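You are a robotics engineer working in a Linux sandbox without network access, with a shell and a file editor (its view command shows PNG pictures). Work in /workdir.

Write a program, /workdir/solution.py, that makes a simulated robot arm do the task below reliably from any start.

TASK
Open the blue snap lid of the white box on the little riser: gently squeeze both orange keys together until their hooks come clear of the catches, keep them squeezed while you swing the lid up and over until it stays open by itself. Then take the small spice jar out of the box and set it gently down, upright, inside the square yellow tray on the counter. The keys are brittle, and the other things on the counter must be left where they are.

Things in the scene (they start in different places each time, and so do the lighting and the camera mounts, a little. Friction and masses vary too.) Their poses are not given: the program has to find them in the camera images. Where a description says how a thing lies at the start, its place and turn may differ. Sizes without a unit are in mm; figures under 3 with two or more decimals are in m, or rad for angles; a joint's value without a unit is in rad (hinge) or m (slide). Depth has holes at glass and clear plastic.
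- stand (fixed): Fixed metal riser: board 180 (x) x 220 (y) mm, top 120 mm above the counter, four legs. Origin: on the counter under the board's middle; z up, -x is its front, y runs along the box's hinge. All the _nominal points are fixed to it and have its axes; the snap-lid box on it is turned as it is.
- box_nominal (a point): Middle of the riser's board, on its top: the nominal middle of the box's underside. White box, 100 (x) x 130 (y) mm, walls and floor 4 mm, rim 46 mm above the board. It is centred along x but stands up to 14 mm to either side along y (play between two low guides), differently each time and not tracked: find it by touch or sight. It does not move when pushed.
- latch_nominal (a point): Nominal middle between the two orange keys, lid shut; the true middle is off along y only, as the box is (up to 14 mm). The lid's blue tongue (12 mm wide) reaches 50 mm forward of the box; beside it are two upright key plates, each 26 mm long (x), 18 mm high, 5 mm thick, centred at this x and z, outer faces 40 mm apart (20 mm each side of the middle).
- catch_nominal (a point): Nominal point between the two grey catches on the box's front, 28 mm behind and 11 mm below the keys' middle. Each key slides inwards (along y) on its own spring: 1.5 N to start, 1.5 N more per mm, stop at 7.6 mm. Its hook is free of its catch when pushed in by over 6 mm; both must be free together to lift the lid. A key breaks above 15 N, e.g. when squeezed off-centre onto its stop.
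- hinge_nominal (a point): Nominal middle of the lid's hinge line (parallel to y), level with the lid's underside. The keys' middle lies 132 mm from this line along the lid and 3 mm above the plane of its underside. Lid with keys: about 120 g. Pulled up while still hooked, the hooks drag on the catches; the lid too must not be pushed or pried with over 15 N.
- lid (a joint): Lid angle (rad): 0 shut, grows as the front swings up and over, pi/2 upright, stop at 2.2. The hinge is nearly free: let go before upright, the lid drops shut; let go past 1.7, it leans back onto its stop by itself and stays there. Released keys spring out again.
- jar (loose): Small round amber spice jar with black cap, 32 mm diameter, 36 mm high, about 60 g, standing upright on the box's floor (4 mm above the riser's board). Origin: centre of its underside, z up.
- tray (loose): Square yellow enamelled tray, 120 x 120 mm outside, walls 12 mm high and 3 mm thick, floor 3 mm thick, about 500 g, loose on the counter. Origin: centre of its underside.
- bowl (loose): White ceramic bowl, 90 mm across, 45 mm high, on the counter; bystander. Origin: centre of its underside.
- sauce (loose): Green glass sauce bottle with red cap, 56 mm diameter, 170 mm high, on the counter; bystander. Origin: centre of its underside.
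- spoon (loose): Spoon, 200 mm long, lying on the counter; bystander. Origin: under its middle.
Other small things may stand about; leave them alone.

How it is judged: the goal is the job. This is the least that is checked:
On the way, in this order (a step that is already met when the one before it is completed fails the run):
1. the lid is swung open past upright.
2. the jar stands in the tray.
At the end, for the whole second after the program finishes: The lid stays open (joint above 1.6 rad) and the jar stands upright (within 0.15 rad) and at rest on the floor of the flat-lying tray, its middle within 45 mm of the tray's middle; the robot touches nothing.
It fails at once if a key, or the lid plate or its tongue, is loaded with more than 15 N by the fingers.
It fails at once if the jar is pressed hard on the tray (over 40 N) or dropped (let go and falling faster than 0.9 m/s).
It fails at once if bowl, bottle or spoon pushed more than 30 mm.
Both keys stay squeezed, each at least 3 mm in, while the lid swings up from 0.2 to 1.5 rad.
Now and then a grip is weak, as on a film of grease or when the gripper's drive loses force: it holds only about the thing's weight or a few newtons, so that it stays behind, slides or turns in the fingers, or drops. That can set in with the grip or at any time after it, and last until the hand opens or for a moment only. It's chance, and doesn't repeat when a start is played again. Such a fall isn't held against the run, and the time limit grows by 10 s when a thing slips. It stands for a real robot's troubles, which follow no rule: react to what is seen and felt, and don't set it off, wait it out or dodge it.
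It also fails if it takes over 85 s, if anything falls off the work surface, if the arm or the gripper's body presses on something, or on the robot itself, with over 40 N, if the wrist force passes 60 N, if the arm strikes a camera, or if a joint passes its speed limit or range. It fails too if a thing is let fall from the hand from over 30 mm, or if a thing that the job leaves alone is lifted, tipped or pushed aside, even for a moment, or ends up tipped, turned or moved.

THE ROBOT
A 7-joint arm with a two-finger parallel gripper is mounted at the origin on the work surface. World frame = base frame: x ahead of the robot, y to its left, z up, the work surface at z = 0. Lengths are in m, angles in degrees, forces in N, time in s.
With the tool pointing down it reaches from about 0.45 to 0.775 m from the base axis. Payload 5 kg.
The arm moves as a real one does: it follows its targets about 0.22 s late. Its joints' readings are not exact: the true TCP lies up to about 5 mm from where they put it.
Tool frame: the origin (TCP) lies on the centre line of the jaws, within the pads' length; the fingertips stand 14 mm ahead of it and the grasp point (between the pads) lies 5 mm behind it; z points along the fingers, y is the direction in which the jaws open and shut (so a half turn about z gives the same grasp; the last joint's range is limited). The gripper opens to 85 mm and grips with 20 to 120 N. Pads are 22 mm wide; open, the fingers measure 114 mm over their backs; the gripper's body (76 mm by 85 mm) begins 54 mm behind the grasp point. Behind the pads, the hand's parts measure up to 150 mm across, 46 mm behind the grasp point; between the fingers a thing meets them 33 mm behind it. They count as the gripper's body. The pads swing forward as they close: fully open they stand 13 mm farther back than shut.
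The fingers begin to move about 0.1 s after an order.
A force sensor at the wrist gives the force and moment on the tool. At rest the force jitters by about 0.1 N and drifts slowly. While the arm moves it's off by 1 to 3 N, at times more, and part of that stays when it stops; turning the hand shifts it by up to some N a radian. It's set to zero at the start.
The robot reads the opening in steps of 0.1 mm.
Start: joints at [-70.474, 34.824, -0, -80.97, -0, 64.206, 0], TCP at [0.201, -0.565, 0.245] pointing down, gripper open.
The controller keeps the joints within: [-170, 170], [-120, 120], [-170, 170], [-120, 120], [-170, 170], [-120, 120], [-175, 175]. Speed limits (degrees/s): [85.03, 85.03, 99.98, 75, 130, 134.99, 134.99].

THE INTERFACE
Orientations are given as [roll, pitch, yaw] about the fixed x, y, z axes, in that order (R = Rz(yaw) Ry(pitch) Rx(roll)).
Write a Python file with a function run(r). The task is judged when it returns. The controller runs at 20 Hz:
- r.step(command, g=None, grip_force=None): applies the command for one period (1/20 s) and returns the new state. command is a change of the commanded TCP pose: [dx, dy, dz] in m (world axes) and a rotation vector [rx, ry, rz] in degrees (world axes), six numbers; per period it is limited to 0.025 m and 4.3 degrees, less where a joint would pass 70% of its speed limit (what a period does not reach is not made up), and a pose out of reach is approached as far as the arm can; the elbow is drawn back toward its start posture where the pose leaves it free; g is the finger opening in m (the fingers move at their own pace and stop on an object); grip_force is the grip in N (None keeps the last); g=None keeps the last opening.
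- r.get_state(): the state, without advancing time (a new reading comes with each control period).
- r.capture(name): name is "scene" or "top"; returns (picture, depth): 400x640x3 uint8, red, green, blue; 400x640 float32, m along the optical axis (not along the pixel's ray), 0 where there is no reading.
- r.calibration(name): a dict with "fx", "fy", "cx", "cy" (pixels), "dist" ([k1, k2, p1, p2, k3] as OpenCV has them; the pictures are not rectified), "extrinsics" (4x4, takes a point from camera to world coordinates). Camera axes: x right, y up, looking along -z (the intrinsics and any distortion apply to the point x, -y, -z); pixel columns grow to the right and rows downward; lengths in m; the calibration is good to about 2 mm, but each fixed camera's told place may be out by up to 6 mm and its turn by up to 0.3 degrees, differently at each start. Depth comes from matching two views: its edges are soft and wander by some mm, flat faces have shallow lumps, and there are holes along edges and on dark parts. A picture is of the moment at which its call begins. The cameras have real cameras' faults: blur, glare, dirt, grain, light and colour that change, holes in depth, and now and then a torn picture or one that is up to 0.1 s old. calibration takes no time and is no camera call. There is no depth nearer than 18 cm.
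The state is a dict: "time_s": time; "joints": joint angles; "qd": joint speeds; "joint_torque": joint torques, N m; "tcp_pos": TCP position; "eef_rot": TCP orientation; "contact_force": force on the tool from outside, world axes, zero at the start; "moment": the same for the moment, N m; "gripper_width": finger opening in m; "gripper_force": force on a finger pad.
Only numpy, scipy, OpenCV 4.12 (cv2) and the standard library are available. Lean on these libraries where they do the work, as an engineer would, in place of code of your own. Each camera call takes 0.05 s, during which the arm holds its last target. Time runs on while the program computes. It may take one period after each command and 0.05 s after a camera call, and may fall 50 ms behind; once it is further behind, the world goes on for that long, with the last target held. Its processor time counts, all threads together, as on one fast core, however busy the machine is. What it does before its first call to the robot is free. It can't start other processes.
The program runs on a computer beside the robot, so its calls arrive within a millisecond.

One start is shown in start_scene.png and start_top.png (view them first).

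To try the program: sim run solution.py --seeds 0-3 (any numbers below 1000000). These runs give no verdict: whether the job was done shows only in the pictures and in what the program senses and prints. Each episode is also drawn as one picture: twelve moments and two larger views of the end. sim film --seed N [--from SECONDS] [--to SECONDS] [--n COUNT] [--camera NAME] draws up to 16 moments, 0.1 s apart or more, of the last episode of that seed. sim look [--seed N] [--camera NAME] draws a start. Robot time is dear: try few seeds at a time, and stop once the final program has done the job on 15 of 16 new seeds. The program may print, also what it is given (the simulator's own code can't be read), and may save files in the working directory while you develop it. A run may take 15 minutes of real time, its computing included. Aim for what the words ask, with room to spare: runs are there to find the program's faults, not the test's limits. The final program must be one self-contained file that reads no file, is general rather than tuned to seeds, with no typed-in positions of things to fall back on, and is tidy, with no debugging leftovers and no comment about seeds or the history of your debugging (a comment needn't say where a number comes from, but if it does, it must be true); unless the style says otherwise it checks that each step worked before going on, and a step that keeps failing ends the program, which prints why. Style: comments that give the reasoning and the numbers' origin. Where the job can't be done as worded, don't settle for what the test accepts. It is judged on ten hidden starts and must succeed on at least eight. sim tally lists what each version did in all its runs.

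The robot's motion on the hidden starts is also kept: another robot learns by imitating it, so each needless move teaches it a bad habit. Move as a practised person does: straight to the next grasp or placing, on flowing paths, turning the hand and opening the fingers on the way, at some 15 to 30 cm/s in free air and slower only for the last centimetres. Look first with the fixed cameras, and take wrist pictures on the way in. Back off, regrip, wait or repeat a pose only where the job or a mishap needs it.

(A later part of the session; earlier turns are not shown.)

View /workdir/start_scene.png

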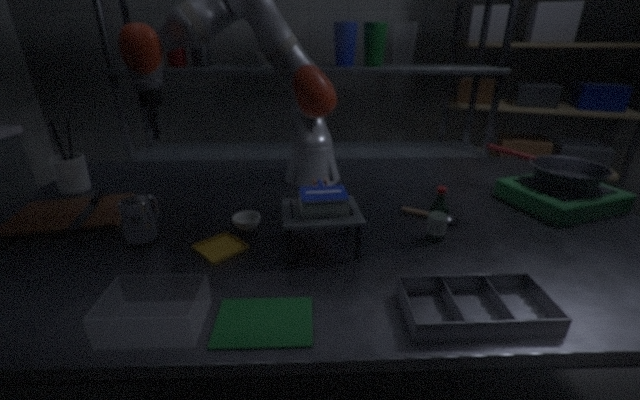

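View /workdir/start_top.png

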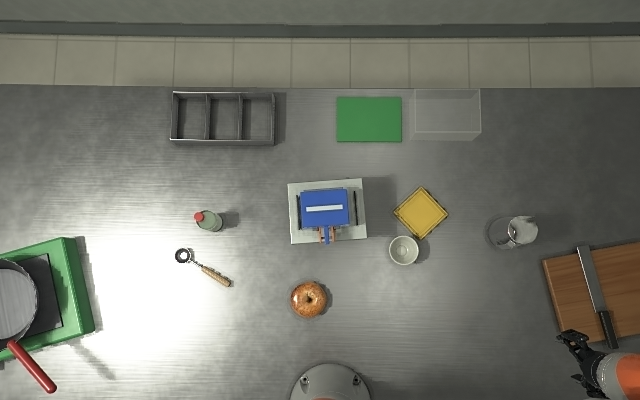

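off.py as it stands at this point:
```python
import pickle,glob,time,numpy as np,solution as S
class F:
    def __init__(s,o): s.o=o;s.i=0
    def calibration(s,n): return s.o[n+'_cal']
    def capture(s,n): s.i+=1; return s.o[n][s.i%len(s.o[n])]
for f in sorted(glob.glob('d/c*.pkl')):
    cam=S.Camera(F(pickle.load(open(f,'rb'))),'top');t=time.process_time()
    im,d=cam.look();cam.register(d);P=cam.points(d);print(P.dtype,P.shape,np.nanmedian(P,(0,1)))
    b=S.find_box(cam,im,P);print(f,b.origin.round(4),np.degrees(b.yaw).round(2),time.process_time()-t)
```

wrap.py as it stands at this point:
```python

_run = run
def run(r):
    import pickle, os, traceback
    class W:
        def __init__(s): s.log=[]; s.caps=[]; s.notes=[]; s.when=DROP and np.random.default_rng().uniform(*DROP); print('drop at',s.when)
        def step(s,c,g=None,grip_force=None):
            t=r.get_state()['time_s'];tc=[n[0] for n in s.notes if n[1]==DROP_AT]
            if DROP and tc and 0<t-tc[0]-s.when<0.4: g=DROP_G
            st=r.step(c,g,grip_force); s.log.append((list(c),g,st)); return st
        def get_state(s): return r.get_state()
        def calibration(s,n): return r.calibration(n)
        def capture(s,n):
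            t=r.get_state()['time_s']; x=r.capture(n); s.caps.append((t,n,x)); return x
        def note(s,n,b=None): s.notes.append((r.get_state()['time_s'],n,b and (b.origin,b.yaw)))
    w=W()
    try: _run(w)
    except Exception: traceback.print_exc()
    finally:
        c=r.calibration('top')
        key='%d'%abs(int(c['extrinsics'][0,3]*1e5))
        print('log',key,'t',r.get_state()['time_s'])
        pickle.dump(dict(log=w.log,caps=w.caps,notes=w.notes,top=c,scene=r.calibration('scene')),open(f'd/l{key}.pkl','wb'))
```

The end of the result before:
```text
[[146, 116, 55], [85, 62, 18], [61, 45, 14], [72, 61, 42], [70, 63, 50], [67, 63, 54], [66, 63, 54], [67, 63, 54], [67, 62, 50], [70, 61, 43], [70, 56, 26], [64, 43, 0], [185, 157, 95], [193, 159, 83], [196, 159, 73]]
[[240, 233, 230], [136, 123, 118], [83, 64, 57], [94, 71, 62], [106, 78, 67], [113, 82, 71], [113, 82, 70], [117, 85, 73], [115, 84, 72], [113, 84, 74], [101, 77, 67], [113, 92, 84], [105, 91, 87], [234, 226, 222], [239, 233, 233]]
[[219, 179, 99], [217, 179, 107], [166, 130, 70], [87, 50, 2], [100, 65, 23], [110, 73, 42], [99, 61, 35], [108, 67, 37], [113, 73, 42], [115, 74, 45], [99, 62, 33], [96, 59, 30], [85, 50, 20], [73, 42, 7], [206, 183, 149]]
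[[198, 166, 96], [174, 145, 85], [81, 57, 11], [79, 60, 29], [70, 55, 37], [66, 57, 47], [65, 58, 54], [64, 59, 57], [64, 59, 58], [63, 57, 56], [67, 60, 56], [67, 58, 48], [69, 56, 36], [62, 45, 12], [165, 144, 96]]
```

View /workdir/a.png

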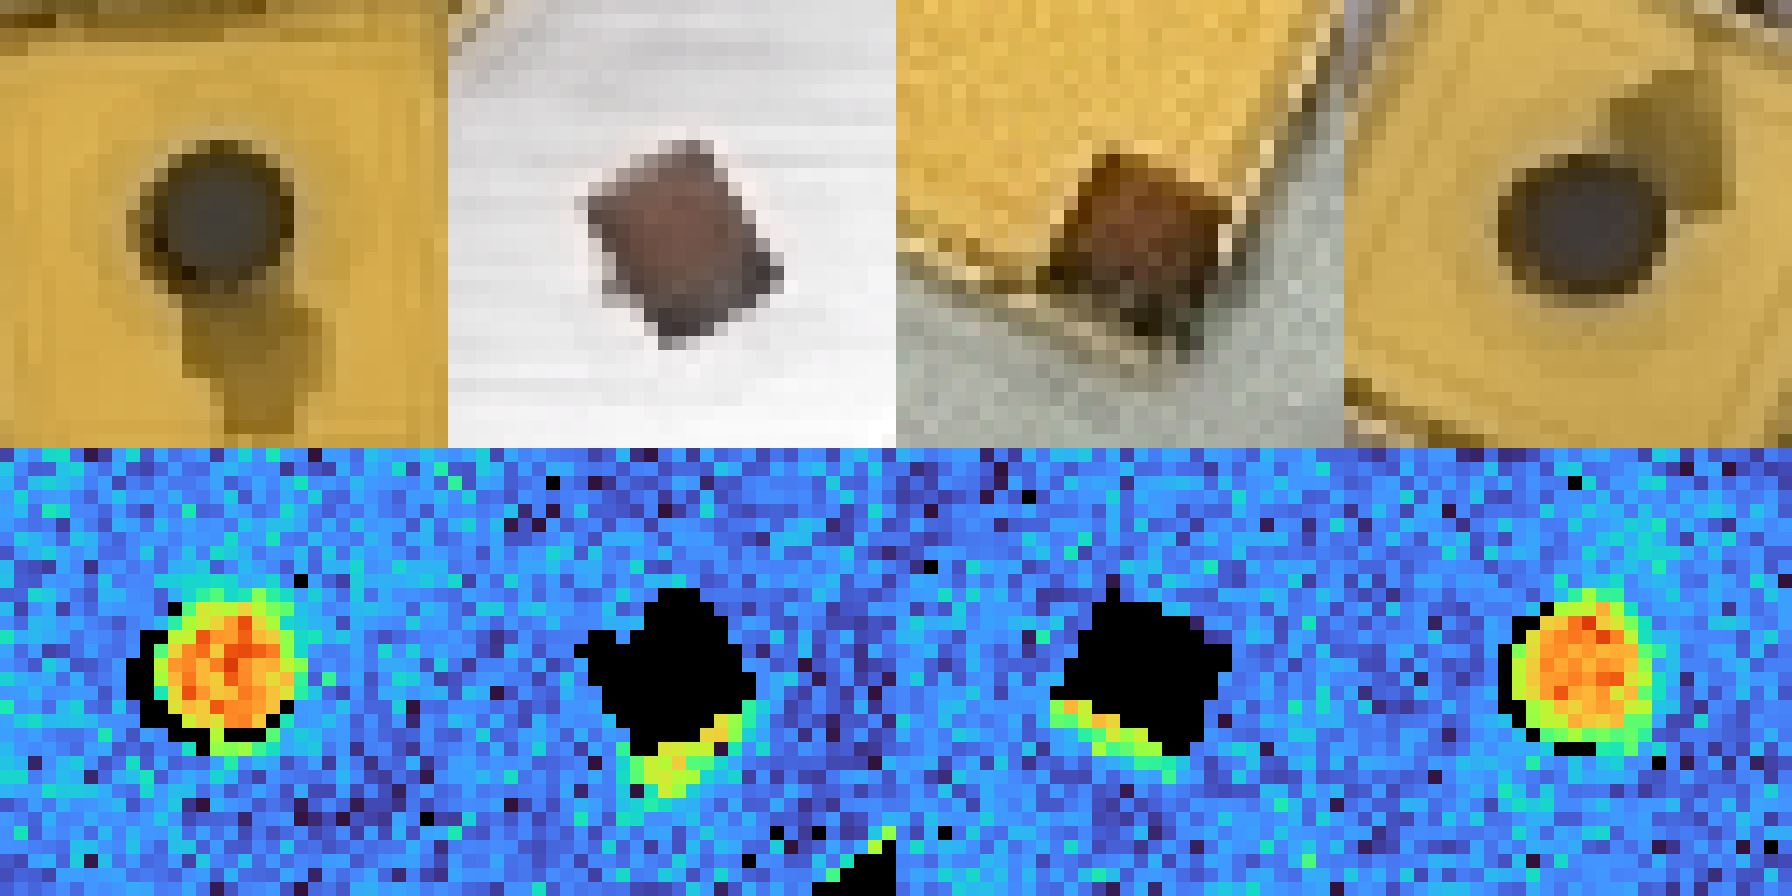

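```bash
cd /workdir; cp solution.py old.py; cat > solution.py <<'E'
"""Open the snap-lid box and move the spice jar into the yellow tray.

The top camera finds box, tray and obstacles before the arm moves. The keys are
squeezed by force, with the wrist sensor centring the hand on them, and the lid is
swung along its arc. The jar is then located, moved, and located again until it is
seen standing in the tray; the same loop recovers a jar that slipped.

Units are m, rad, N and s. Sizes of things and of the hand are from the task
description unless marked "measured" (from this robot's cameras and sensors).
"""
from collections import deque, namedtuple
from itertools import product

import cv2
import numpy as np
from scipy.interpolate import BSpline
from scipy.optimize import least_squares
from scipy.spatial.transform import Rotation

DT = 0.05
UP = np.array([0.0, 0.0, 1.0])

# Box frame: origin on the counter under the box's middle, -x towards the keys.
BOARD_Z, BOX_FLOOR_Z, RIM_Z = 0.120, 0.124, 0.166
LID_TOP_Z = 0.171                                 # measured
HINGE = np.array([0.050, 0.0, RIM_Z])             # along the box's rear edge
KEYS = HINGE + [-0.132, 0.0, 0.003]
LID_STOP = 2.2
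TRAY_FLOOR_Z, TRAY_RIM_Z = 0.003, 0.012
JAR_RADIUS, JAR_HEIGHT = 0.016, 0.036

# A key is free at 1.5 N + 6 mm * 1.5 N/mm = 10.5 N and meets its stop at 12.9 N.
# The fingers flex by over 1 mm each under that load, so the pad force, not the
# opening, tells how far in the keys are.
SQUEEZE_FORCE = 11.7        # midway between the two
KEY_RATE = 1300.0           # N/m of a key's spring and a finger in series (measured)
TIGHTEST = 0.0232           # this order gives 12.1 N (measured), short of the stops
KEY_OPENING = 0.058         # 9 mm to spare beside each key
RELEASE_ANGLE = 1.95        # the lid stays open from 1.7; the rest allows for creep
HAND_TURN = 0.35            # how far the hand turns with the lid, see swing_pose
GRIP = 20.0                 # the gripper's least; ample for a 0.6 N jar

# Link lengths of the arm; they reproduce the given start pose from its joint angles.
SHOULDER = np.array([0.0, 0.0, 0.36])
UPPER_ARM, FOREARM, WRIST_TO_TCP = 0.42, 0.40, 0.2855
# Shoulder-to-wrist distance: the elbow's limit is at 0.41, the arm is straight at 0.82.
REACH = (0.42, 0.80)
# The controller cuts a step short at 70 % of the speed limits; plans stay at 58 %.
JOINT_SPEED = 0.58 * np.radians([85, 85, 75, 130, 135, 135])

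Jar = namedtuple("Jar", "centre axis floor")      # axis points from bottom to cap
Grasp = namedtuple("Grasp", "p R opening")


class Failure(Exception):
    """A step did not work; the message says why."""


def smooth(x):
    x = np.clip(x, 0, 1)
    return x * x * (3 - 2 * x)


def beyond(x, band):
    """The part of x that lies outside +-band."""
    return x - np.clip(x, -band, band)


def unit(v):
    return v / np.linalg.norm(v)


class Frame:
    """A frame on the counter, turned about the vertical."""

    def __init__(self, xy, yaw):
        self.origin, self.yaw = np.array([xy[0], xy[1], 0.0]), yaw
        self.R = Rotation.from_euler("z", yaw).as_matrix()
        self.y = self.R[:, 1]

    def world(self, p):
        return np.asarray(p) @ self.R.T + self.origin

    def local(self, p):
        return (np.asarray(p) - self.origin) @ self.R

    def plane(self, u, v, z):
        return self.world(np.dstack([u, v, np.full_like(u, z)]))


# ---------------------------------------------------------------- seeing

View = namedtuple("View", "image depth points")


class Camera:
    """The top camera."""

    def __init__(self, r):
        self.r = r
        c = r.calibration("top")
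        self.K = np.array([[c["fx"], 0, c["cx"]], [0, c["fy"], c["cy"]], [0, 0, 1]])
        self.dist = np.asarray(c["dist"], float)
        T = np.asarray(c["extrinsics"], float)
        self.R, self.t = T[:3, :3] * [1, -1, -1], T[:3, 3].copy()     # OpenCV's axes
        # The distortion is smooth: undistort every fourth pixel and interpolate.
        grid = np.dstack(np.meshgrid(np.arange(160) * 4 + 1.5, np.arange(100) * 4 + 1.5))
        rays = cv2.undistortPoints(grid.reshape(-1, 1, 2), self.K, self.dist)
        rays = cv2.resize(rays.reshape(100, 160, 2).astype(np.float32), (640, 400))
        self.rays = np.dstack([rays, np.ones((400, 640), np.float32)])

    def look(self, register=False):
        """The median of three pictures, which outvotes a torn or stale one."""
        image, depth = (np.maximum(np.minimum(a, b), np.minimum(np.maximum(a, b), c))
                        for a, b, c in zip(*[self.r.capture("top") for _ in range(3)]))
        if register:
            self.register(depth)
        return View(image.astype(np.float32), depth, self.points(depth))

    def points(self, depth):
        depth = np.where(depth > 0, depth, np.nan).astype(np.float32)
        return cv2.transform(self.rays * depth[..., None], np.c_[self.R, self.t])

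    def register(self, depth):
        """Correct the told pose, which may put things 12 mm out, on what is known."""
        # The counter is the plane z = 0: that fixes tilt and height.
        P = self.points(depth)[::4, ::4].reshape(-1, 3).astype(float)
        P = P[(abs(P[:, 2]) < 0.025) & (P[:, 0] > 0) & (P[:, 0] < 0.9) & (abs(P[:, 1]) < 0.7)]
        if len(P) < 1000:
            raise Failure("the counter is not visible")
        for _ in range(4):
            A = np.c_[P[:, :2], np.ones(len(P))]
            plane = np.linalg.lstsq(A, P[:, 2], rcond=None)[0]
            error = P[:, 2] - A @ plane
            P = P[abs(error) < 2.5 * error.std()]
        self.R = Rotation.from_rotvec([-plane[1], plane[0], 0]).as_matrix() @ self.R
        self.t[2] -= plane @ [*self.t[:2], 1]
        # The robot's foot is a cone about the origin (measured: radius 0.121 - 0.285 z
        # between 25 and 100 mm up): that fixes x and y.
        P = self.points(depth)
        x, y, z = P.transpose(2, 0, 1)
        P = P[(np.hypot(x, y) < 0.135) & (x > 0.02) & (z > 0.025) & (z < 0.1)].astype(float)
        if len(P) > 200:
            fit = least_squares(
                lambda c: np.linalg.norm(P[:, :2] - c, axis=1) - (0.121 - 0.285 * P[:, 2]),
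                [0, 0], loss="cauchy", f_scale=0.001, max_nfev=15)
            self.t[:2] -= np.clip(fit.x, -0.008, 0.008)

    def sample(self, picture, points, interpolation=cv2.INTER_LINEAR):
        """What a picture shows at a grid of world points."""
        q = (points - self.t) @ self.R
        x, y = q[..., 0] / q[..., 2], q[..., 1] / q[..., 2]
        k1, k2, p1, p2, k3 = self.dist
        s = x * x + y * y
        radial = 1 + s * (k1 + s * (k2 + s * k3))
        u = self.K[0, 0] * (x * radial + 2 * p1 * x * y + p2 * (s + 2 * x * x)) + self.K[0, 2]
        v = self.K[1, 1] * (y * radial + 2 * p2 * x * y + p1 * (s + 2 * y * y)) + self.K[1, 2]
        return cv2.remap(picture, u.astype(np.float32), v.astype(np.float32), interpolation)

    def at_height(self, pixels, z):
        """World points at height z along the rays of the selected pixels."""
        rays = self.rays[pixels] @ self.R.T
        return self.t + rays * ((z - self.t[2]) / rays[:, 2:])


def morph(mask, operation, size):
    kernel = cv2.getStructuringElement(cv2.MORPH_ELLIPSE, (size, size))
    return cv2.morphologyEx(mask.astype(np.uint8), operation, kernel) > 0


def blobs(mask, least, most):
    """Masks of the connected regions of least to most pixels."""
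    _, labels, stats, _ = cv2.connectedComponentsWithStats(mask.astype(np.uint8))
    return [labels == i for i, area in enumerate(stats[:, cv2.CC_STAT_AREA])
            if i and least <= area <= most]


def find_box(cam, view):
    """The box's frame, from a drawing of the shut lid fitted to the picture."""
    res, half = 0.0015, 72
    u, v = np.meshgrid(*[np.arange(-half, half + 1) * res] * 2)

    def patch(x0, x1, y):
        return (np.clip(np.minimum(u - x0, x1 - u) / res + 0.5, 0, 1)
                * np.clip((y - abs(v)) / res + 0.5, 0, 1))

    # Blue plate and tongue, less the white label (measured: 14 x 100 mm, centred).
    drawing = patch(-0.05, 0.05, 0.065) + patch(-0.1, -0.05, 0.006) - patch(-0.007, 0.007, 0.05)
    drawing = cv2.GaussianBlur(drawing.astype(np.float32), (0, 0), 1.3)
    red = view.image[..., 0].copy()
    blue = (view.image[..., 2] - red) / (view.image.sum(2) + 20)

    # First guess: a blob at the lid's height (about 1800 pixels once the keys are
    # opened away), in whichever of its four quarter turns is most like the drawing.
    level = abs(view.points[..., 2] - LID_TOP_Z) < 0.012
    guesses = []
    for blob in blobs(morph(morph(level, cv2.MORPH_CLOSE, 5), cv2.MORPH_OPEN, 19), 900, 3200):
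        centre, _, angle = cv2.minAreaRect(view.points[blob & level, :2].copy())
        for quarter in range(-2, 2):
            box = Frame(centre, np.radians(angle + 90 * quarter))
            seen = cam.sample(blue, box.plane(u, v, LID_TOP_Z))
            guesses.append((np.corrcoef(seen.ravel(), drawing.ravel())[0, 1], box))
    if not guesses:
        raise Failure("nothing like the lid is in view")
    box = max(guesses, key=lambda guess: guess[0])[1]

    # Colour is blurrier than brightness, so the last fit is on the label alone.
    label = (abs(u) < 0.025) & (abs(v) < 0.058)
    for channel, mask in ((blue, np.ones_like(label)), (-red, label)):
        seen = cam.sample(channel, box.plane(u, v, LID_TOP_Z))
        try:
            match, W = cv2.findTransformECC(
                drawing, seen, np.eye(2, 3, dtype=np.float32), cv2.MOTION_EUCLIDEAN,
                (cv2.TERM_CRITERIA_COUNT | cv2.TERM_CRITERIA_EPS, 25, 1e-4),
                mask.astype(np.uint8), 3)
        except cv2.error:
            match = 0
        if match < 0.6:
            raise Failure("the lid does not match its drawing")
        shift = (W @ [half, half, 1] - half) * res
        box = Frame(box.world([*shift, 0]), box.yaw + np.arctan2(W[1, 0], W[0, 0]))
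    return box


def find_tray(cam, view):
    """The tray's frame: the flat yellow patch that is most nearly 120 mm square."""
    flat = abs(view.points[..., 2]) < 0.02
    grey = np.median(view.image[::4, ::4][flat[::4, ::4]], axis=0)    # the steel counter
    balanced = cv2.blur(view.image, (3, 3)) / (grey + 1)
    hue, saturation, _ = cv2.split(cv2.cvtColor(balanced, cv2.COLOR_RGB2HSV))
    yellow = flat & (hue > 32) & (hue < 70)       # measured: tray 43, wood under 30
    found = []
    for least in (0.2, 0.35):                     # the lower one allows for glare
        for blob in blobs(yellow & (saturation > least), 600, 2500):
            outline = cam.at_height(blob, TRAY_RIM_Z / 2)[:, :2].astype(np.float32)
            centre, size, angle = cv2.minAreaRect(outline)
            found.append((abs(np.subtract(size, 0.12)).max(), centre, np.radians(angle)))
    if not found or min(found)[0] > 0.025:
        raise Failure("no yellow tray is in view")
    return Frame(*min(found)[1:])


def lid_is_shut(cam, view, box):
    """Whether most of the box's mouth shows something at the shut lid's height."""
    u, v = np.meshgrid(np.linspace(-0.04, 0.04, 17), np.linspace(-0.055, 0.055, 23))
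    z = cam.sample(view.points, box.plane(u, v, RIM_Z), cv2.INTER_NEAREST)[..., 2]
    return np.mean((z > RIM_Z - 0.004) & (z < RIM_Z + 0.03)) > 0.4


def jar_at(cam, view, xy, floor):
    """The jar as it stands or lies at xy on that floor; None if it is not there.

    Seen from above, a standing jar is a black cap that has depth. A lying one is
    amber glass without depth, with a strip of cap at one end.
    """
    u, v = np.meshgrid(*[np.arange(-12, 13) * 0.002] * 2)
    grid = Frame(xy, 0).plane(u, v, floor + 0.028)
    height = cam.sample(view.points, grid, cv2.INTER_NEAREST)[..., 2] - floor
    glass, cap = np.isnan(height), (height > 0.015) & (height < 0.05)
    radius = np.hypot(u, v)
    core = radius < 0.011
    if np.mean((glass | cap)[core]) < 0.75 or np.any(height[radius < 0.02] > 0.08):
        return None
    red, _, blue = cam.sample(view.image, grid)[radius < 0.008].mean(0)
    # Dark caps have holes too, so the colour must agree (measured: cap under 0.1).
    if np.mean(glass[core]) < 0.5 or (red - blue) / (red + blue + 1) < 0.1:
        return Jar(np.array([*xy, floor + JAR_HEIGHT / 2]), UP, floor)
    weight = (cap * 1.0 - glass) * (radius < 0.02)
    angle = np.arctan2(np.sum(weight * v), np.sum(weight * u))
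    axis = np.array([np.cos(angle), np.sin(angle), 0.0])
    return Jar(np.array([*xy, floor + JAR_RADIUS]), axis, floor)


def jar_in_box(cam, view, box):
    """The jar as a dark disc in the white box, whose walls blur the depth."""
    u, v = np.meshgrid(np.arange(-44, 45) * 0.001, np.arange(-58, 59) * 0.001)
    # The camera sees some of the jar's side, so the outline's middle is below the cap.
    seen = cam.sample(view.image.mean(2), box.plane(u, v, BOX_FLOOR_Z + 0.030))
    seen = cv2.copyMakeBorder(seen, *[8] * 4, cv2.BORDER_CONSTANT, value=float(np.median(seen)))
    disc = cv2.circle(np.ones((41, 41), np.float32), (20, 20), 16, 0, -1)
    match = cv2.matchTemplate(seen, disc, cv2.TM_CCOEFF_NORMED)
    row, column = np.unravel_index(match.argmax(), match.shape)
    if match[row, column] < 0.5:
        return None
    spot = box.world([u[0, column + 12], v[row + 12, 0], 0])
    return jar_at(cam, view, spot[:2], BOX_FLOOR_Z)


def jar_elsewhere(cam, view, first, tray):
    """The jar as a lump or a hole in the depth, about 100 pixels, that was not there."""
    changed = (first.depth > 0) & (view.depth < first.depth - 0.014)
    lumps = blobs(morph(changed, cv2.MORPH_OPEN, 5), 50, 280)
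    for lump in sorted(lumps, key=lambda lump: abs(int(lump.sum()) - 120)):
        floor = float(np.median(first.points[lump, 2]))
        if -0.01 < floor < BOARD_Z + 0.01:
            spot = cam.at_height(lump, floor + 0.022).mean(0)
            if abs(tray.local(spot)[:2]).max() < 0.057:
                floor = TRAY_FLOOR_Z
            jar = jar_at(cam, view, spot[:2], floor)
            if jar:
                return jar
    return None


# ---------------------------------------------------------------- geometry of arm and room

def hand(yaw, lean=0.0):
    """Fingers down, jaws across the direction yaw, tips leaning towards it."""
    return Rotation.from_euler("xyz", [np.pi, -lean, yaw])


def pad_setback(opening):
    """How far the pads stand behind their shut position.

    They swing on a link; this circle gives the stated 13 mm at full opening.
    """
    return 0.0572 - np.sqrt(0.0575 ** 2 - (opening / 2 - 0.0055) ** 2)


def wrist(p, R):
    return p - WRIST_TO_TCP * R.apply(UP) - SHOULDER


def reach_margin(p, R):
    distance = np.linalg.norm(wrist(p, R))
    return min(distance - REACH[0], REACH[1] - distance)


def joint_angles(p, R):
    """Joints 1, 2, 4, 5, 6 and 7 for the elbow-up posture that the controller keeps."""
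    x, y, z = np.atleast_2d(wrist(p, R)).T
    cosine = (x * x + y * y + z * z - UPPER_ARM ** 2 - FOREARM ** 2) / (2 * UPPER_ARM * FOREARM)
    elbow = np.arccos(np.clip(cosine, -1, 1))
    base = np.arctan2(y, x)
    shoulder = np.arctan2(np.hypot(x, y), z) - np.arctan2(
        FOREARM * np.sin(elbow), UPPER_ARM + FOREARM * np.cos(elbow))
    forearm = Rotation.from_euler("ZY", np.c_[base, shoulder + elbow])
    last = (forearm.inv() * R * Rotation.from_euler("z", np.pi)).as_euler("ZYZ")
    return np.c_[base, shoulder, elbow, last]


def comfortable(p, R):
    """In reach, inside the joint ranges, and clear of the straight-wrist singularity."""
    q5, q6, q7 = np.degrees(joint_angles(p, R)[0, 3:])
    return reach_margin(p, R) >= 0 and abs(q5) < 110 and 20 < q6 < 115 and abs(q7) < 160


def hand_shape(opening, margin=0.0):
    """Points filling the hand and wrist in the tool frame, widened by margin."""
    def block(x, y0, y1, z0, z1, pitch):
        sides = ((-x - margin, x + margin), (y0 - margin, y1 + margin), (z0, z1))
        axes = [np.linspace(a, b, int(np.ceil((b - a) / pitch)) + 1) for a, b in sides]
        return np.stack(np.meshgrid(*axes), -1).reshape(-1, 3)

    finger = block(0.011, opening / 2, opening / 2 + 0.015, -0.041, 0.014, 0.014)
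    return np.vstack([finger, finger * [1, -1, 1],
                      block(0.020, -0.075, 0.075, -0.09, -0.041, 0.025),     # linkage
                      block(0.038, -0.043, 0.043, -0.14, -0.059, 0.03),      # body
                      block(0.065, -0.065, 0.065, -0.33, -0.17, 0.06)])      # wrist, roughly


class Site:
    """What was seen at the start: box, tray, and a height map of the obstacles."""

    CELL = 0.003                                  # about a pixel on the counter
    CORNER = np.array([0.1, -0.8])
    CELLS = (290, 530)

    def __init__(self, cam):
        self.first = cam.look(register=True)
        self.box, self.tray = find_box(cam, self.first), find_tray(cam, self.first)
        # The parked hand and all above it are the robot, not obstacles.
        P = self.first.points[self.first.points[..., 2] > 0.012]
        P = P[P[:, 2] < 0.215]
        self.heights = np.zeros(self.CELLS, np.float32)
        np.maximum.at(self.heights, self.cell(P), P[:, 2])
        self.heights = cv2.dilate(self.heights, np.ones((3, 3)))
        self.heights[abs(self.heights - BOARD_Z) < 0.008] = BOARD_Z       # depth noise
        # Thin walls are lost in the depth, so they are drawn in.
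        self.draw(self.tray, (-0.062, 0.062), 0.062, TRAY_RIM_Z)
        self.draw(self.tray, (-0.053, 0.053), 0.053, TRAY_FLOOR_Z)

    def cell(self, points):
        index = ((points[..., :2] - self.CORNER) / self.CELL).astype(int)
        return tuple(np.clip(index[..., k], 0, self.CELLS[k] - 1) for k in (0, 1))

    def draw(self, frame, x, y, height):
        """Set a rectangle of the frame to a height, or to a function of its x."""
        u, v = np.meshgrid(np.arange(*x, 0.0015), np.arange(-y, y, 0.0015))
        self.heights[self.cell(frame.plane(u, v, 0))] = height(u) if callable(height) else height

    def draw_open_box(self):
        """Redraw the box with its lid on the stop, with 6 mm for position errors."""
        def lid(x):
            return RIM_Z + 0.012 + np.clip((HINGE[0] - x) * np.tan(LID_STOP), 0, 0.12)

        self.draw(self.box, (-0.09, -0.06), 0.04, BOARD_Z)
        self.draw(self.box, (-0.064, 0.056), 0.071, RIM_Z)
        self.draw(self.box, (-0.040, 0.040), 0.055, BOX_FLOOR_Z)
        self.draw(self.box, (0.050, 0.115), 0.071, lid)
        self.draw(self.box, (0.100, 0.150), 0.030, lid)                   # tongue and keys

    def clearance(self, p, R, shape):
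        """Least height of the shape above the map, for one pose or for several."""
        points = shape @ np.swapaxes(R.as_matrix(), -1, -2) + p[..., None, :]
        return np.min(points[..., 2] - self.heights[self.cell(points)], axis=-1)


class Path:
    """A rounded path for the TCP that goes out and comes in along the fingers.

    leave and enter are the lengths of those two legs before rounding (0: none).
    The hand turns on the stretch between them.
    """

    def __init__(self, p0, R0, p1, R1, leave, enter, count):
        out = [p0 - k * leave * R0.apply(UP) for k in (0.55, 1)] if leave else []
        into = [p1 - k * enter * R1.apply(UP) for k in (1, 0.55)] if enter else []
        corners = np.array([p0, *out, *into, p1])
        degree = min(3, len(corners) - 1)
        knots = np.r_[[0] * degree, np.linspace(0, 1, len(corners) - degree + 1), [1] * degree]
        curve = BSpline(knots, corners, degree)(np.linspace(0, 1, 200))
        s = np.r_[0, np.cumsum(np.linalg.norm(np.diff(curve, axis=0), axis=1) + 1e-9)]
        even = np.linspace(0, s[-1], count)
        self.p = np.column_stack([np.interp(even, s, c) for c in curve.T])
        start, end = min(0.5 * leave, 0.35 * s[-1]), s[-1] - min(0.6 * enter, 0.35 * s[-1])
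        self.share = smooth((even - start) / (end - start))
        self.R0, self.spin = R0, (R1 * R0.inv()).as_rotvec()
        self.R = self.turned(self.share)
        # Bend the path radially where it would take the wrist out of reach.
        w = wrist(self.p, self.R)
        radius = np.hypot(w[:, 0], w[:, 1])
        limits = [np.sqrt(np.maximum(d * d - w[:, 2] ** 2, 0)) for d in REACH]
        self.p[:, :2] += w[:, :2] * (np.clip(radius, *limits) / radius - 1)[:, None]

    def turned(self, share):
        return Rotation.from_rotvec(share[:, None] * self.spin) * self.R0

    def timed(self, end_speed, creep):
        """One pose per period: 0.28 m/s at most, and end_speed over the last creep m."""
        ds = np.linalg.norm(np.diff(self.p, axis=0), axis=1) + 1e-9
        s = np.cumsum(ds) - ds / 2
        dq = np.diff(np.unwrap(joint_angles(self.p, self.R), axis=0), axis=0)
        dturn = np.diff(self.share) * np.linalg.norm(self.spin)
        # The controller turns the hand at up to 86 degrees/s.
        least_time = np.maximum(np.max(abs(dq) / JOINT_SPEED, axis=1), dturn / np.radians(70))
        v = np.minimum(0.28, ds / (least_time + 1e-9))
        v = np.minimum(v, end_speed + 3 * np.maximum(ds.sum() - creep - s, 0))
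        # Keep to 0.7 m/s^2 before and after every slow spot, the two ends included.
        s, v = np.r_[0, s, ds.sum()], np.r_[0, v, 0]
        v = np.sqrt(np.min(v * v + 2 * 0.7 * abs(s[:, None] - s), axis=1))[1:-1]
        t = np.r_[0, np.cumsum(ds / v)]
        ticks = np.linspace(0, t[-1], int(np.ceil(t[-1] / DT)) + 1)[1:]
        positions = np.column_stack([np.interp(ticks, t, c) for c in self.p.T])
        return zip(positions, self.turned(np.interp(ticks, t, self.share)))


def clear_path(site, p0, R0, p1, R1, shape, leave, enter):
    """The lowest arch from p0 to p1 that passes 30 mm over everything."""
    rises = np.arange(0, 0.25, 0.03)
    for extra in sorted(product(rises, rises), key=sum):
        legs = leave + extra[0], enter + extra[1]
        path = Path(p0, R0, p1, R1, *legs, count=40)
        # Close quarters are expected on the straight ways out and in; the room asked
        # for grows with the distance from those two lines.
        aside = np.min([np.linalg.norm(np.cross(path.p - p, R.apply(UP)), axis=1)
                        for p, R in ((p0, R0), (p1, R1))], axis=0)
        room = site.clearance(path.p, path.R, shape)
        if np.all((aside < 0.005) | (room > np.minimum(aside, 0.03))):
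            return Path(p0, R0, p1, R1, *legs, count=300)
    raise Failure("there is no clear path")


# ---------------------------------------------------------------- moving

class Arm:
    """Turns absolute targets (p, R, g) into the controller's increments."""

    def __init__(self, r):
        self.r = r
        self.state = r.get_state()
        self.g, self.speed = self.width, 0.0
        self.forces = deque([self.force] * 6, maxlen=6)
        self.adopt_pose()

    pos = property(lambda self: np.array(self.state["tcp_pos"]))
    force = property(lambda self: np.array(self.state["contact_force"]))
    pad_force = property(lambda self: self.state["gripper_force"])
    width = property(lambda self: self.state["gripper_width"])
    time = property(lambda self: self.state["time_s"])

    def adopt_pose(self):
        self.p = self.halfway = self.expected = self.pos
        self.R = Rotation.from_euler("xyz", self.state["eef_rot"], degrees=True)

    def step(self, p=None, R=None, g=None):
        p, R = self.p if p is None else np.array(p), self.R if R is None else R
        self.g = self.g if g is None else float(g)
        before, then = self.pos, self.time
        turn = (R * self.R.inv()).as_rotvec(degrees=True)
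        self.state = self.r.step([*(p - self.p), *turn], self.g, GRIP)
        # The arm's lag is two first-order stages (measured: true within 2 mm).
        periods = max(1, round((self.time - then) / DT))
        for _ in range(periods):
            self.halfway = self.halfway + 0.39 * (self.p - self.halfway)
            self.expected = self.expected + 0.39 * (self.halfway - self.expected)
        self.p, self.R = p, R
        self.speed = np.linalg.norm(self.pos - before) / (periods * DT)
        self.forces.append(self.force)

    def hold(self, periods, g=None):
        for _ in range(periods):
            self.step(g=g)

    def jolt(self):
        """The change of force over the last 0.2 s, which leaves out the sensor's drift."""
        return self.force - np.mean(list(self.forces)[:3], axis=0)

    def settle(self, speed, stop=lambda: False):
        """Wait until the arm is slower than speed; False if stop() came first."""
        for _ in range(30):
            if self.speed < speed:
                break
            self.step()
            if stop():
                return False
        return True

    def recoil(self):
        """Stop at a contact. The target is ahead of the arm, so it is drawn back past it."""
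        here = self.pos
        ahead = self.p - here
        # No more than 10 mm a period, which the controller passes on in full.
        for target in (here - ahead * min(1, 0.002 / (np.linalg.norm(ahead) + 1e-9)), here):
            while np.linalg.norm(target - self.p) > 1e-6:
                gap = target - self.p
                self.step(self.p + gap * min(1, 0.01 / np.linalg.norm(gap)))

    def follow(self, path, g=None, end_speed=0.3, creep=0.0, stop=lambda: False):
        """Run along the path; False if stop() ended it early."""
        for p, R in path.timed(end_speed, creep):
            self.step(p, R, g)
            if stop():
                return False
            if np.linalg.norm(self.jolt()) > 12:          # motion alone gives about 3 N
                self.recoil()
                raise Failure("the hand ran into something")
            if np.linalg.norm(self.pos - self.expected) > 0.008:
                # The controller cut steps short, so self.p is no longer its target.
                self.hold(12)
                self.adopt_pose()
                raise Failure("the arm could not follow its path")
        return True

    def touched(self):
        """A firm contact from below; the sensor's error grows with speed."""
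        return self.jolt()[2] > 2.5 + 30 * self.speed


def travel(arm, site, p, R, opening=None, leave=0.0, enter=0.0, load=None, **how):
    """Go to a pose on a clear path, setting the fingers on the way."""
    shape = hand_shape(max(arm.width, opening or 0), margin=0.008)
    if load is not None:
        shape = np.vstack([shape, load])
    return arm.follow(clear_path(site, arm.p, arm.R, p, R, shape, leave, enter), opening, **how)


def step_aside(arm, site, cam, target, room, height, opening):
    """Back the hand out and just far enough round for the camera to see the target.

    What hides things is the forearm, about 0.58 m up. room is the gap wanted between
    its axis and the line of sight. Its link bulges to the robot's right, so passing
    on the left takes half as much again (measured).
    """
    sight = cam.t + (target - cam.t) * (cam.t[2] - 0.58) / (cam.t[2] - target[2])
    bearing = np.arctan2(sight[1], sight[0])
    aside = np.arcsin(min(room / np.hypot(*sight[:2]), 0.6))
    radius = np.clip(np.hypot(*target[:2]), 0.47, 0.68)
    spots = [np.array([radius * np.cos(a), radius * np.sin(a), height])
             for a in (bearing - aside, bearing + 1.5 * aside)]
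    spot = min(spots, key=lambda p: np.linalg.norm(p - arm.p) + np.linalg.norm(p - target))
    jaws = arm.R.apply([0, 1, 0])
    travel(arm, site, spot, hand(np.arctan2(jaws[0], -jaws[1])), opening, leave=0.035)
    arm.hold(2)                                   # the arm is still catching up


# ---------------------------------------------------------------- the lid

def swing_pose(box, lean, angle):
    """The hand's pose on the keys at a lid angle.

    The arm cannot turn the hand through the lid's whole 110 degrees. It turns with the
    lid at first, so that nothing rubs while the keys are pressed hardest, and less and
    less after that, letting the keys pivot between the pads.
    """
    p = box.world(HINGE + Rotation.from_euler("y", angle).apply(KEYS - HINGE))
    return p, hand(box.yaw, lean - HAND_TURN * (1 - np.exp(-angle / HAND_TURN)))


def off_centre(force, width):
    """How far the keys' middle is to the side, from the net force along the jaws."""
    pressed = 0.020 - width / 2                   # each key's travel if centred
    preload = 1.3                                 # 1.5 N, seen through the finger's flex
    size = abs(force)
    if size > 2 * KEY_RATE * max(pressed, 0) + preload:           # one key is touched
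        offset = max((size - preload) / KEY_RATE - pressed, 0)
    else:                                         # both are, and their preloads cancel
        offset = min(size / (2 * KEY_RATE), max(pressed, size / KEY_RATE))
    return np.sign(force) * offset


def squeeze_keys(arm, box, keys):
    """Press both keys in evenly. Returns the force sensor's zero and the sideways error."""
    along = arm.R.apply(UP)
    arm.hold(3, arm.g - 0.003)
    zero = np.mean(list(arm.forces)[-3:], axis=0)
    shift, steady = np.zeros(3), 0
    for _ in range(90):
        force = (arm.force - zero) @ box.R
        if np.linalg.norm(force) > 10 or arm.pad_force > 12.7:
            raise Failure("the fingers met something harder than the keys")
        if arm.pad_force > 0.3:
            # Aim from the measured position, so that the arm's lag causes no overshoot.
            middle = (arm.pos - keys) @ box.y + off_centre(force[1], arm.width)
            shift[1] += 0.6 * (middle - shift[1])
            shift[::2] += 1.2e-5 * beyond(force[::2], 0.3)        # give way to pad drag
        # Close at 20 mm/s, slower near the end, and wait while clearly off centre.
        rate = 0 if abs(force[1]) > 3.5 else 0.001 if arm.pad_force < 9 else 0.0006
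        # Under this load the opening reads 0.3 mm more than was ordered (measured).
        wanted = arm.width - 0.0003 - 2 * (SQUEEZE_FORCE - arm.pad_force) / KEY_RATE
        g = max(np.clip(wanted, arm.g - rate, arm.g + rate), TIGHTEST)
        # Draw the hand back as the pads swing forward; 2 mm early, as the arm lags more.
        arm.step(keys + box.R @ shift + along * pad_setback(min(g - 0.002, 0.044)), g=g)
        # 0.6 N of imbalance and 0.3 N of shortfall still leave each key at over 6.4 mm.
        pressed = arm.pad_force > SQUEEZE_FORCE - 0.3 and abs(force[1]) < 0.6
        steady = steady + 1 if pressed else 0
        if steady == 2:
            return zero, shift[1]
    raise Failure("the keys would not press in evenly")


def swing_lid(arm, box, lean, zero):
    """Carry the squeezed keys over the arc, giving way across it and along the lid."""
    shift, tight = arm.p - swing_pose(box, lean, 0)[0], arm.g

    def go(angle):
        nonlocal shift
        p, R = swing_pose(box, lean, angle)
        force, outward = arm.force - zero, unit(p - box.world(HINGE))
        # Both gains are low enough for the arm's 0.22 s lag; the 1 N is sensor error.
        shift = (shift + box.y * 0.08 * (force @ box.y) / (2 * KEY_RATE)
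                 + outward * 3e-5 * beyond(force @ outward, 1.0))
        # With the hooks past the catches the keys are let out to 5.2 mm (9.3 N): about
        # midway between the 3 mm they must keep and their stops.
        arm.step(p + shift, R, tight + 0.004 * smooth((angle - 0.15) / 0.2))
        return force @ np.cross(outward, box.y)   # drag against the swing

    # 3.5 s, slowest while the hooks leave the catches, and 0.2 s for the arm's lag.
    for angle in RELEASE_ANGLE * smooth((np.arange(1, 75) / 70) ** 1.15):
        if go(angle) > 7:                         # the lid's weight is under 1 N here
            arm.recoil()
            raise Failure("the lid is caught")
        if arm.pad_force < 6.5:                   # a key at 3 mm pushes with 6 N
            # A lid that is still in the fingers is lowered rather than dropped.
            for back in angle + (0.2 - angle) * smooth(np.arange(1, 41) / 40):
                if arm.pad_force < 0.5 or not 0.2 < angle < 1.8:
                    break
                go(back)
            raise Failure("the grip on the keys gave way")


def release_keys(arm):
    """Let the keys out, moving the hand in as the pads swing back."""
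    start, setback = arm.p, pad_setback(arm.g)
    while arm.g < 0.046:
        g = arm.g + 0.003
        arm.step(start + arm.R.apply(UP) * (pad_setback(min(g + 0.006, 0.04)) - setback), g=g)
    arm.hold(1, KEY_OPENING)


def open_lid(arm, site, cam):
    """Open the lid and see that it stays open.

    Returns the view into the box and the camera-to-arm error felt at the keys.
    """
    box, error = site.box, np.zeros(3)
    # The swing needs most of the arm's reach: lean the hand to suit both of its ends.
    lean = max(np.radians(np.arange(-15, 22, 2)), key=lambda lean: min(
        reach_margin(*swing_pose(box, lean, angle)) for angle in (0, RELEASE_ANGLE)))
    keys, R = swing_pose(box, lean, 0)
    for _ in range(3):
        try:
            travel(arm, site, keys + error + R.apply(UP) * pad_setback(0.044), R, KEY_OPENING,
                   enter=0.10, end_speed=0.05)
            arm.settle(0.006)
            zero, sideways = squeeze_keys(arm, box, keys + error)
            error = error + sideways * box.y
            swing_lid(arm, box, lean, zero)
        except Failure as trouble:
            print(f"{arm.time:.1f} s: {trouble}")
        release_keys(arm)
        step_aside(arm, site, cam, box.origin + RIM_Z * UP, 0.115, 0.29, KEY_OPENING)
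        view = cam.look()
        if not lid_is_shut(cam, view, box):
            site.draw_open_box()
            return view, error
    raise Failure("the lid is still shut after three tries")


# ---------------------------------------------------------------- the jar

def stands(jar):
    return jar.axis[2] > 0.9


def choose_grasp(site, jar, R_now):
    """The most convenient grasp that has room, or None."""
    options = []                                  # (cost in rad of turning, p, R, opening)
    if stands(jar):
        # The pads cover the upper 24 mm, so the tips stay 12 mm off the floor. Beside a
        # wall the hand may shift 4 mm along the pads, or open less.
        for k, slide, opening in product(range(24), (0, -0.004, 0.004), (0.054, 0.044)):
            R = hand(site.box.yaw + k * np.pi / 12)
            p = jar.centre + 0.008 * UP + R.apply([slide, 0, 0])
            options.append((25 * abs(slide) + 0.5 * (opening < 0.05), p, R, opening))
    else:
        # Leaning in at 45 degrees from the cap's side, a quarter turn of the hand stands
        # the jar up. Failing that it is taken from above and laid where there is room.
        # The higher of each pair of TCP heights keeps the tips above the tray's wall.
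        yaw = np.arctan2(-jar.axis[1], -jar.axis[0])
        ways = ((0, np.pi / 4, 0.006), (2, np.pi / 4, 0.012), (4, 0, 0.004), (6, 0, 0.009))
        for (cost, lean, rise), flip in product(ways, (0, np.pi)):
            R = hand(yaw, lean) * Rotation.from_euler("z", flip)
            p = jar.centre + rise * UP + 0.006 * np.tan(lean) * jar.axis
            options.append((cost, p, R, 0.054))
    shapes = {opening: hand_shape(opening) for opening in (0.054, 0.044)}
    options.sort(key=lambda o: o[0] + (o[2] * R_now.inv()).magnitude())
    for _, p, R, opening in options:
        if site.clearance(p, R, shapes[opening]) > 0.001 and comfortable(p, R):
            return Grasp(p, R, opening)
    return None


def is_leaning(grasp):
    return grasp.R.apply(UP)[2] > -0.9


def choose_placing(site, jar, grasp):
    """The hand's pose that sets the held jar on the tray's floor."""
    righting = Rotation.identity()
    if is_leaning(grasp):
        righting = Rotation.from_rotvec(np.cross(jar.axis, UP) * np.pi / 2)
    upright = stands(jar) or is_leaning(grasp)
    middle = site.tray.origin + (TRAY_FLOOR_Z + (JAR_HEIGHT / 2 if upright else JAR_RADIUS)) * UP
    shape = hand_shape(0.05, margin=0.012)
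    # A tray at the inner edge of reach is served a little beyond its middle.
    for outward, spin in product((0, 0.01, 0.02), sorted(range(-165, 181, 15), key=abs)):
        turn = Rotation.from_euler("z", spin, degrees=True) * righting
        centre = middle + outward * unit(site.tray.origin)
        p, R = centre + turn.apply(grasp.p - jar.centre), turn * grasp.R
        if not comfortable(p, R) or site.clearance(p, R, shape[shape[:, 2] < -0.03]) < 0.01:
            continue
        if upright:
            return p, R
        following = choose_grasp(site, Jar(centre, turn.apply(jar.axis), TRAY_FLOOR_Z), R)
        if following and is_leaning(following):
            return p, R
    raise Failure("there is no way to reach into the tray")


def grip_jar(arm, site, jar, grasp):
    """Go down round the jar and close on it."""
    # Round a lying jar the tips come within the arm's error of the floor: go in slowly.
    end_speed, creep = (0.03, 0.0) if stands(jar) else (0.008, 0.005)

    def landed():
        return np.linalg.norm(arm.pos - grasp.p) < 0.04 and arm.touched()

    if not (travel(arm, site, grasp.p, grasp.R, grasp.opening, enter=0.08, end_speed=end_speed,
                   creep=creep, stop=landed) and arm.settle(0.03, landed)):
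        arm.recoil()
        if np.linalg.norm(arm.pos - grasp.p) > 0.010:
            raise Failure("the fingers landed on something beside the jar")
        arm.step(arm.p + 0.003 * UP)              # the pads swing forward as they close
    for _ in range(2):
        for _ in range(14):                       # 80 mm/s nudges the jar to the middle
            arm.step(g=max(arm.g - 0.004, 0.02))
            if arm.pad_force > 0.8 * GRIP and abs(arm.width - 2 * JAR_RADIUS) < 0.006:
                return
        if arm.width < 0.026:
            raise Failure("the fingers closed on nothing")
        arm.hold(5, grasp.opening)                # a weak or skew grip: take it afresh
    raise Failure("the fingers get no firm grip on the jar")


def place_jar(arm, site, jar, grasp, p, R):
    """Carry the jar to the tray, lower it until it touches, and let go."""
    firm_width = arm.width

    def lost():
        return arm.width < firm_width - 0.008

    def down():
        height = np.linalg.norm(arm.pos - p)
        # Ease the grip to about 7 N for the last 25 mm (measured: 27 N per mm of order).
        # A jar that touches early then slides in the pads instead of being pressed down.
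        if height < 0.025:
            arm.g = firm_width + 0.0003
        return lost() or (height < 0.045 and arm.touched())

    corners = np.array(list(product((-1, 1), repeat=3))) * JAR_HEIGHT / 2
    load = grasp.R.inv().apply(jar.centre - grasp.p + corners)
    # The arm's error differs by a few mm between box and tray: creep from 4 mm above
    # the expected floor to 8 mm below it.
    missed = travel(arm, site, p - 0.008 * UP, R, leave=0.06, enter=0.10, load=load,
                    end_speed=0.007, creep=0.012, stop=down)
    if lost():
        raise Failure("the jar slipped out of the fingers")
    if missed:
        print(f"{arm.time:.1f} s: the tray's floor was not felt")
    else:
        arm.recoil()
    arm.hold(1, firm_width + 0.002)
    arm.hold(3, 0.05)


def locate_jar(arm, site, cam, view):
    """The jar at rest, looking from other sides if the arm hides it."""
    def spot(view):
        return (jar_in_box(cam, view, site.box)
                or jar_elsewhere(cam, view, site.first, site.tray))

    for bearing in (None, -1.1, 0.6, -1.1):       # right and left of the work area
        if bearing is not None:
            aside = np.array([0.55 * np.cos(bearing), 0.55 * np.sin(bearing), 0.32])
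            travel(arm, site, aside, hand(bearing))
            arm.hold(3)
            view = cam.look()
        jar = spot(view)
        for _ in range(12):                       # a lying jar may still be rolling
            if jar is None or stands(jar):
                break
            arm.hold(6)
            earlier, jar = jar, spot(cam.look())
            if jar and np.linalg.norm(jar.centre - earlier.centre) < 0.002:
                break
        if jar:
            return jar
    raise Failure("the jar is nowhere to be seen")


def move_jar(arm, site, cam, view, error):
    """Move the jar until it is seen standing in the tray."""
    for tries in range(6):
        jar = locate_jar(arm, site, cam, view)
        # 35 mm keeps the camera's error inside the 45 mm allowed.
        if stands(jar) and np.linalg.norm(site.tray.local(jar.centre)[:2]) < 0.035:
            return
        if tries == 5 or arm.time > 75:           # another try takes about 10 s of the 85
            break
        grasp = choose_grasp(site, jar, arm.R)
        if grasp is None:
            raise Failure("the jar is where the hand cannot take it")
        placing = choose_placing(site, jar, grasp)
        # The error felt at the keys holds near them.
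        felt = error if jar.floor == BOX_FLOOR_Z else 0
        room = 0.11
        try:
            grip_jar(arm, site, jar, grasp._replace(p=grasp.p + felt))
            place_jar(arm, site, jar, grasp, *placing)
        except Failure as trouble:
            print(f"{arm.time:.1f} s: {trouble}")
            arm.hold(4, grasp.opening)
            room = 0.17                           # it may have bounced some way
        below = np.array([*arm.p[:2], site.heights[site.cell(arm.p)]])
        step_aside(arm, site, cam, below, room, 0.24, grasp.opening)
        view = cam.look()
    raise Failure("the jar is still not standing in the tray")


def survey(cam):
    """Find everything before moving, with new pictures if the first ones fail."""
    for _ in range(3):
        try:
            return Site(cam)
        except Failure as trouble:
            reason = trouble
    raise reason


def run(r):
    try:
        cam = Camera(r)
        site = survey(cam)
        arm = Arm(r)
        view, error = open_lid(arm, site, cam)
        move_jar(arm, site, cam, view, error)
        if lid_is_shut(cam, cam.look(), site.box):
            raise Failure("the lid has fallen shut again")
        print("Done: the lid is open and the jar stands in the tray.")
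    except Failure as trouble:
        print(f"Stopped: {trouble}.")
E
cat > wrap.py <<'E'

_run = run
def run(r):
    import pickle, os, traceback
    rng=np.random.default_rng()
    class W:
        def __init__(s): s.log=[]; s.caps=[]; s.notes=[]; s.when=DROP and rng.uniform(*DROP)
        def step(s,c,g=None,grip_force=None):
            t=r.get_state()['time_s'];tc=[n[0] for n in s.notes if n[1]==DROP_AT]
            if DROP and tc and 0<t-tc[0]-s.when<0.4: g=DROP_G
            st=r.step(c,g,grip_force); s.log.append((list(c),g,st)); return st
        def get_state(s): return r.get_state()
        def calibration(s,n): return r.calibration(n)
        def capture(s,n):
            t=r.get_state()['time_s']; x=r.capture(n); s.caps.append((t,n,x)); return x
        def note(s,n,b=None): s.notes.append((r.get_state()['time_s'],n,b and (b.origin,b.yaw)))
    w=W();G=globals();np.set_printoptions(precision=3,suppress=True)
    def hook(n):
        f=G[n]
        def h(*a,**k):
            w.note(n);i=len(w.log);x=f(*a,**k);L=[l[2] for l in w.log[i:]]
            if n=='survey': w.note('box',x.box);print('box',x.box.origin[:2],round(np.degrees(x.box.yaw)),'tray',x.tray.origin[:2]);w.site=x
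            elif n=='locate_jar': print('jar %.1fs'%r.get_state()['time_s'],'box',w.site.box.local(x.centre),'tray',w.site.tray.local(x.centre)[:2],'axis',x.axis)
            elif n in('squeeze_keys','swing_lid','place_jar','grip_jar','release_keys','step_aside') and L:
                F=np.array([s['contact_force'] for s in L]);F=(F-F[0])@w.site.box.R;pf=[s['gripper_force'] for s in L]
                w.sum.append('%s %.1fs F%.0f'%(n[:5],len(L)*.05,np.linalg.norm(F,axis=1).max())+(' dy%.1f'%(x[1]*1e3) if n[:2]=='sq' else ' Fy%.1f pad%.1f-%.1f'%(abs(F[:,1]).max(),min(pf),max(pf)) if n[:2]=='sw' else ' z%.1f pad%.0f'%(L[-1]['tcp_pos'][2]*1e3,pf[-6]) if n[:2]=='pl' else ''))
            return x
        G[n]=h
    w.sum=[]
    for n in 'survey squeeze_keys swing_lid release_keys step_aside locate_jar grip_jar place_jar'.split(): hook(n)
    try: _run(w)
    except Exception: traceback.print_exc()
    finally:
        c=r.calibration('top')
        key='%d'%abs(int(c['extrinsics'][0,3]*1e5))
        print(' | '.join(w.sum));print('log',key,'t',r.get_state()['time_s'],'drop',w.when)
        pickle.dump(dict(log=w.log,caps=w.caps,notes=w.notes,top=c),open(f'd/l{key}.pkl','wb'))
E
sed -i 's/AT:-carry/AT:-place_jar/' go
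cat > off.py <<'E'
import pickle,glob,time,numpy as np,solution as S
np.set_printoptions(precision=3,suppress=True)
class F:
    def __init__(s,o): s.o=o;s.i=-1
    def calibration(s,n): return s.o[n]
    def capture(s,n): s.i+=1; return s.o['caps'][min(s.i,len(s.o['caps'])-1)][2]
for f in sorted(glob.glob('d/l*.pkl')):
    o=pickle.load(open(f,'rb'));fr=F(o);t=time.process_time();cam=S.Camera(fr)
    s=S.Site(cam);print(f,s.box.origin,np.degrees(s.box.yaw).round(1),s.tray.origin,round(time.process_time()-t,3))
    s.draw_open_box()
    for c in o['caps'][3:]:
        if c[1]!='top':continue
        im,d=c[2];v=S.View(im.astype('f4'),d,cam.points(d));t=time.process_time()
        a=S.jar_in_box(cam,v,s.box);b=S.jar_elsewhere(cam,v,s.first,s.tray);j=a or b
        g=j and S.choose_grasp(s,j,S.hand(s.box.yaw));pl=g and S.choose_placing(s,j,g)
        print('    ',c[0],S.lid_is_shut(cam,v,s.box),a and (s.box.local(a.centre),a.axis),b and (b.centre,b.axis),g and (g.p-j.centre,g.R.as_euler('xyz',True).round()),pl and pl[1].as_euler('xyz',True).round(),round(time.process_time()-t,3))
E
python3 off.py
```

```text
d/l36551.pkl [0.617 0.089 0.   ] -22.8 [ 0.521 -0.163  0.   ] 0.052
     11.35 False (array([-0.016, -0.003,  0.142]), array([0., 0., 1.])) None (array([0.   , 0.   , 0.008]), array([180.,   0., -23.])) [180.   0. -23.] 0.012
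     18.8 False None (array([ 0.527, -0.157,  0.021]), array([0., 0., 1.])) (array([0.   , 0.   , 0.008]), array([180.,   0., -23.])) [180.   0. -23.] 0.012
     18.85 False None (array([ 0.527, -0.157,  0.021]), array([0., 0., 1.])) (array([0.   , 0.   , 0.008]), array([180.,   0., -23.])) [180.   0. -23.] 0.012
     18.9 False None (array([ 0.524, -0.16 ,  0.021]), array([0., 0., 1.])) (array([0.   , 0.   , 0.008]), array([180.,   0., -23.])) [180.   0. -23.] 0.012
d/l37630.pkl [0.547 0.102 0.   ] 18.6 [ 0.545 -0.195  0.   ] 0.05
     11.5 False (array([-0.016, -0.01 ,  0.142]), array([0., 0., 1.])) None (array([0.   , 0.   , 0.008]), array([180.,   0.,  19.])) [180.   0.  19.] 0.012
     21.5 False None None None None 0.007
d/l37700.pkl [ 0.523 -0.019  0.   ] -37.1 [ 0.393 -0.21   0.   ] 0.047
     11.25 False (array([-0.019,  0.01 ,  0.142]), array([0., 0., 1.])) (array([0.391, 0.825, 0.096]), array([0., 0., 1.])) (array([0.   , 0.   , 0.008]), array([180.,   0., -37.])) [180.   0. -37.] 0.013
     18.35 False None (array([ 0.395, -0.203,  0.021]), array([0., 0., 1.])) (array([0.   , 0.   , 0.008]), array([180.,   0., -37.])) [180.   0. -37.] 0.012
     18.4 False None (array([ 0.392, -0.203,  0.021]), array([0., 0., 1.])) (array([0.   , 0.   , 0.008]), array([180.,   0., -37.])) [180.   0. -37.] 0.012
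     18.45 False None (array([ 0.394, -0.203,  0.021]), array([0., 0., 1.])) (array([0.   , 0.   , 0.008]), array([180.,   0., -37.])) [180.   0. -37.] 0.012
d/l37847.pkl [0.632 0.124 0.   ] -16.4 [ 0.631 -0.252  0.   ] 0.04
     11.55 False (array([-0.024,  0.001,  0.142]), array([0., 0., 1.])) None (array([0.   , 0.   , 0.008]), array([180.,   0., -16.])) [180.   0. -16.] 0.011
     21.65 False None None None None 0.007
d/l38062.pkl [0.508 0.057 0.   ] -5.5 [ 0.428 -0.159  0.   ] 0.046
     11.55 False (array([-0.028,  0.001,  0.142]), array([0., 0., 1.])) (array([0.416, 0.861, 0.093]), array([0., 0., 1.])) (array([0.   , 0.   , 0.008]), array([180.,   0.,  -5.])) [180.   0.  -5.] 0.013
     17.85 False None (array([ 0.317, -0.222,  0.016]), array([-0.881, -0.473,  0.   ])) None None 0.009
     17.9 False None (array([ 0.316, -0.223,  0.016]), array([-0.874, -0.487,  0.   ])) None None 0.009
     17.95 False None (array([ 0.315, -0.221,  0.016]), array([-0.956, -0.295,  0.   ])) None None 0.009
d/l38065.pkl [0.629 0.181 0.   ] 35.3 [ 0.466 -0.241  0.   ] 0.044
d/l38129.pkl [0.577 0.04  0.   ] -22.3 [ 0.641 -0.326  0.   ] 0.042
d/l38449.pkl [0.507 0.092 0.   ] 3.7 [ 0.566 -0.367  0.   ] 0.043
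     11.65 False None None None None 0.006
     19.85 False None None None None 0.007
d/l39539.pkl [0.655 0.017 0.   ] -17.9 [ 0.52  -0.163  0.   ] 0.043
     11.15 False (array([-0.027, -0.003,  0.142]), array([0., 0., 1.])) None (array([0.   , 0.   , 0.008]), array([180.,   0., -18.])) [180.   0. -18.] 0.012
     17.9 False None (array([ 0.468, -0.181,  0.019]), array([-0.885,  0.465,  0.   ])) (array([0.   , 0.   , 0.004]), array([180.,   0., -28.])) [180.   0.  32.] 0.016
     17.95 False None (array([ 0.468, -0.181,  0.019]), array([-0.874,  0.486,  0.   ])) (array([0.   , 0.   , 0.004]), array([180.,   0., -29.])) [180.   0.  31.] 0.015
     18.0 False None (array([ 0.47 , -0.182,  0.019]), array([-0.905,  0.425,  0.   ])) (array([0.   , 0.   , 0.004]), array([180.,   0., -25.])) [180.   0.  35.] 0.013
d/l39734.pkl [0.58  0.035 0.   ] -12.3 [ 0.511 -0.255  0.   ] 0.04
     11.25 False (array([-0.012,  0.002,  0.142]), array([0., 0., 1.])) None (array([0.   , 0.   , 0.008]), array([180.,   0., -12.])) [180.   0. -12.] 0.011
     21.2 False None None None None 0.006
d/l40738.pkl [0.639 0.004 0.   ] 1.2 [ 0.397 -0.135  0.   ] 0.043
     9.25 False None None None None 0.007
     11.1 False (array([-0.016, -0.01 ,  0.142]), array([0., 0., 1.])) None (array([0.   , 0.   , 0.008]), array([180.,   0.,   1.])) [180.   0.   1.] 0.011
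     12.2 False (array([-0.016, -0.01 ,  0.142]), array([0., 0., 1.])) (array([0.409, 0.867, 0.095]), array([0., 0., 1.])) (array([0.   , 0.   , 0.008]), array([180.,   0.,   1.])) [180.   0.   1.] 0.012
```

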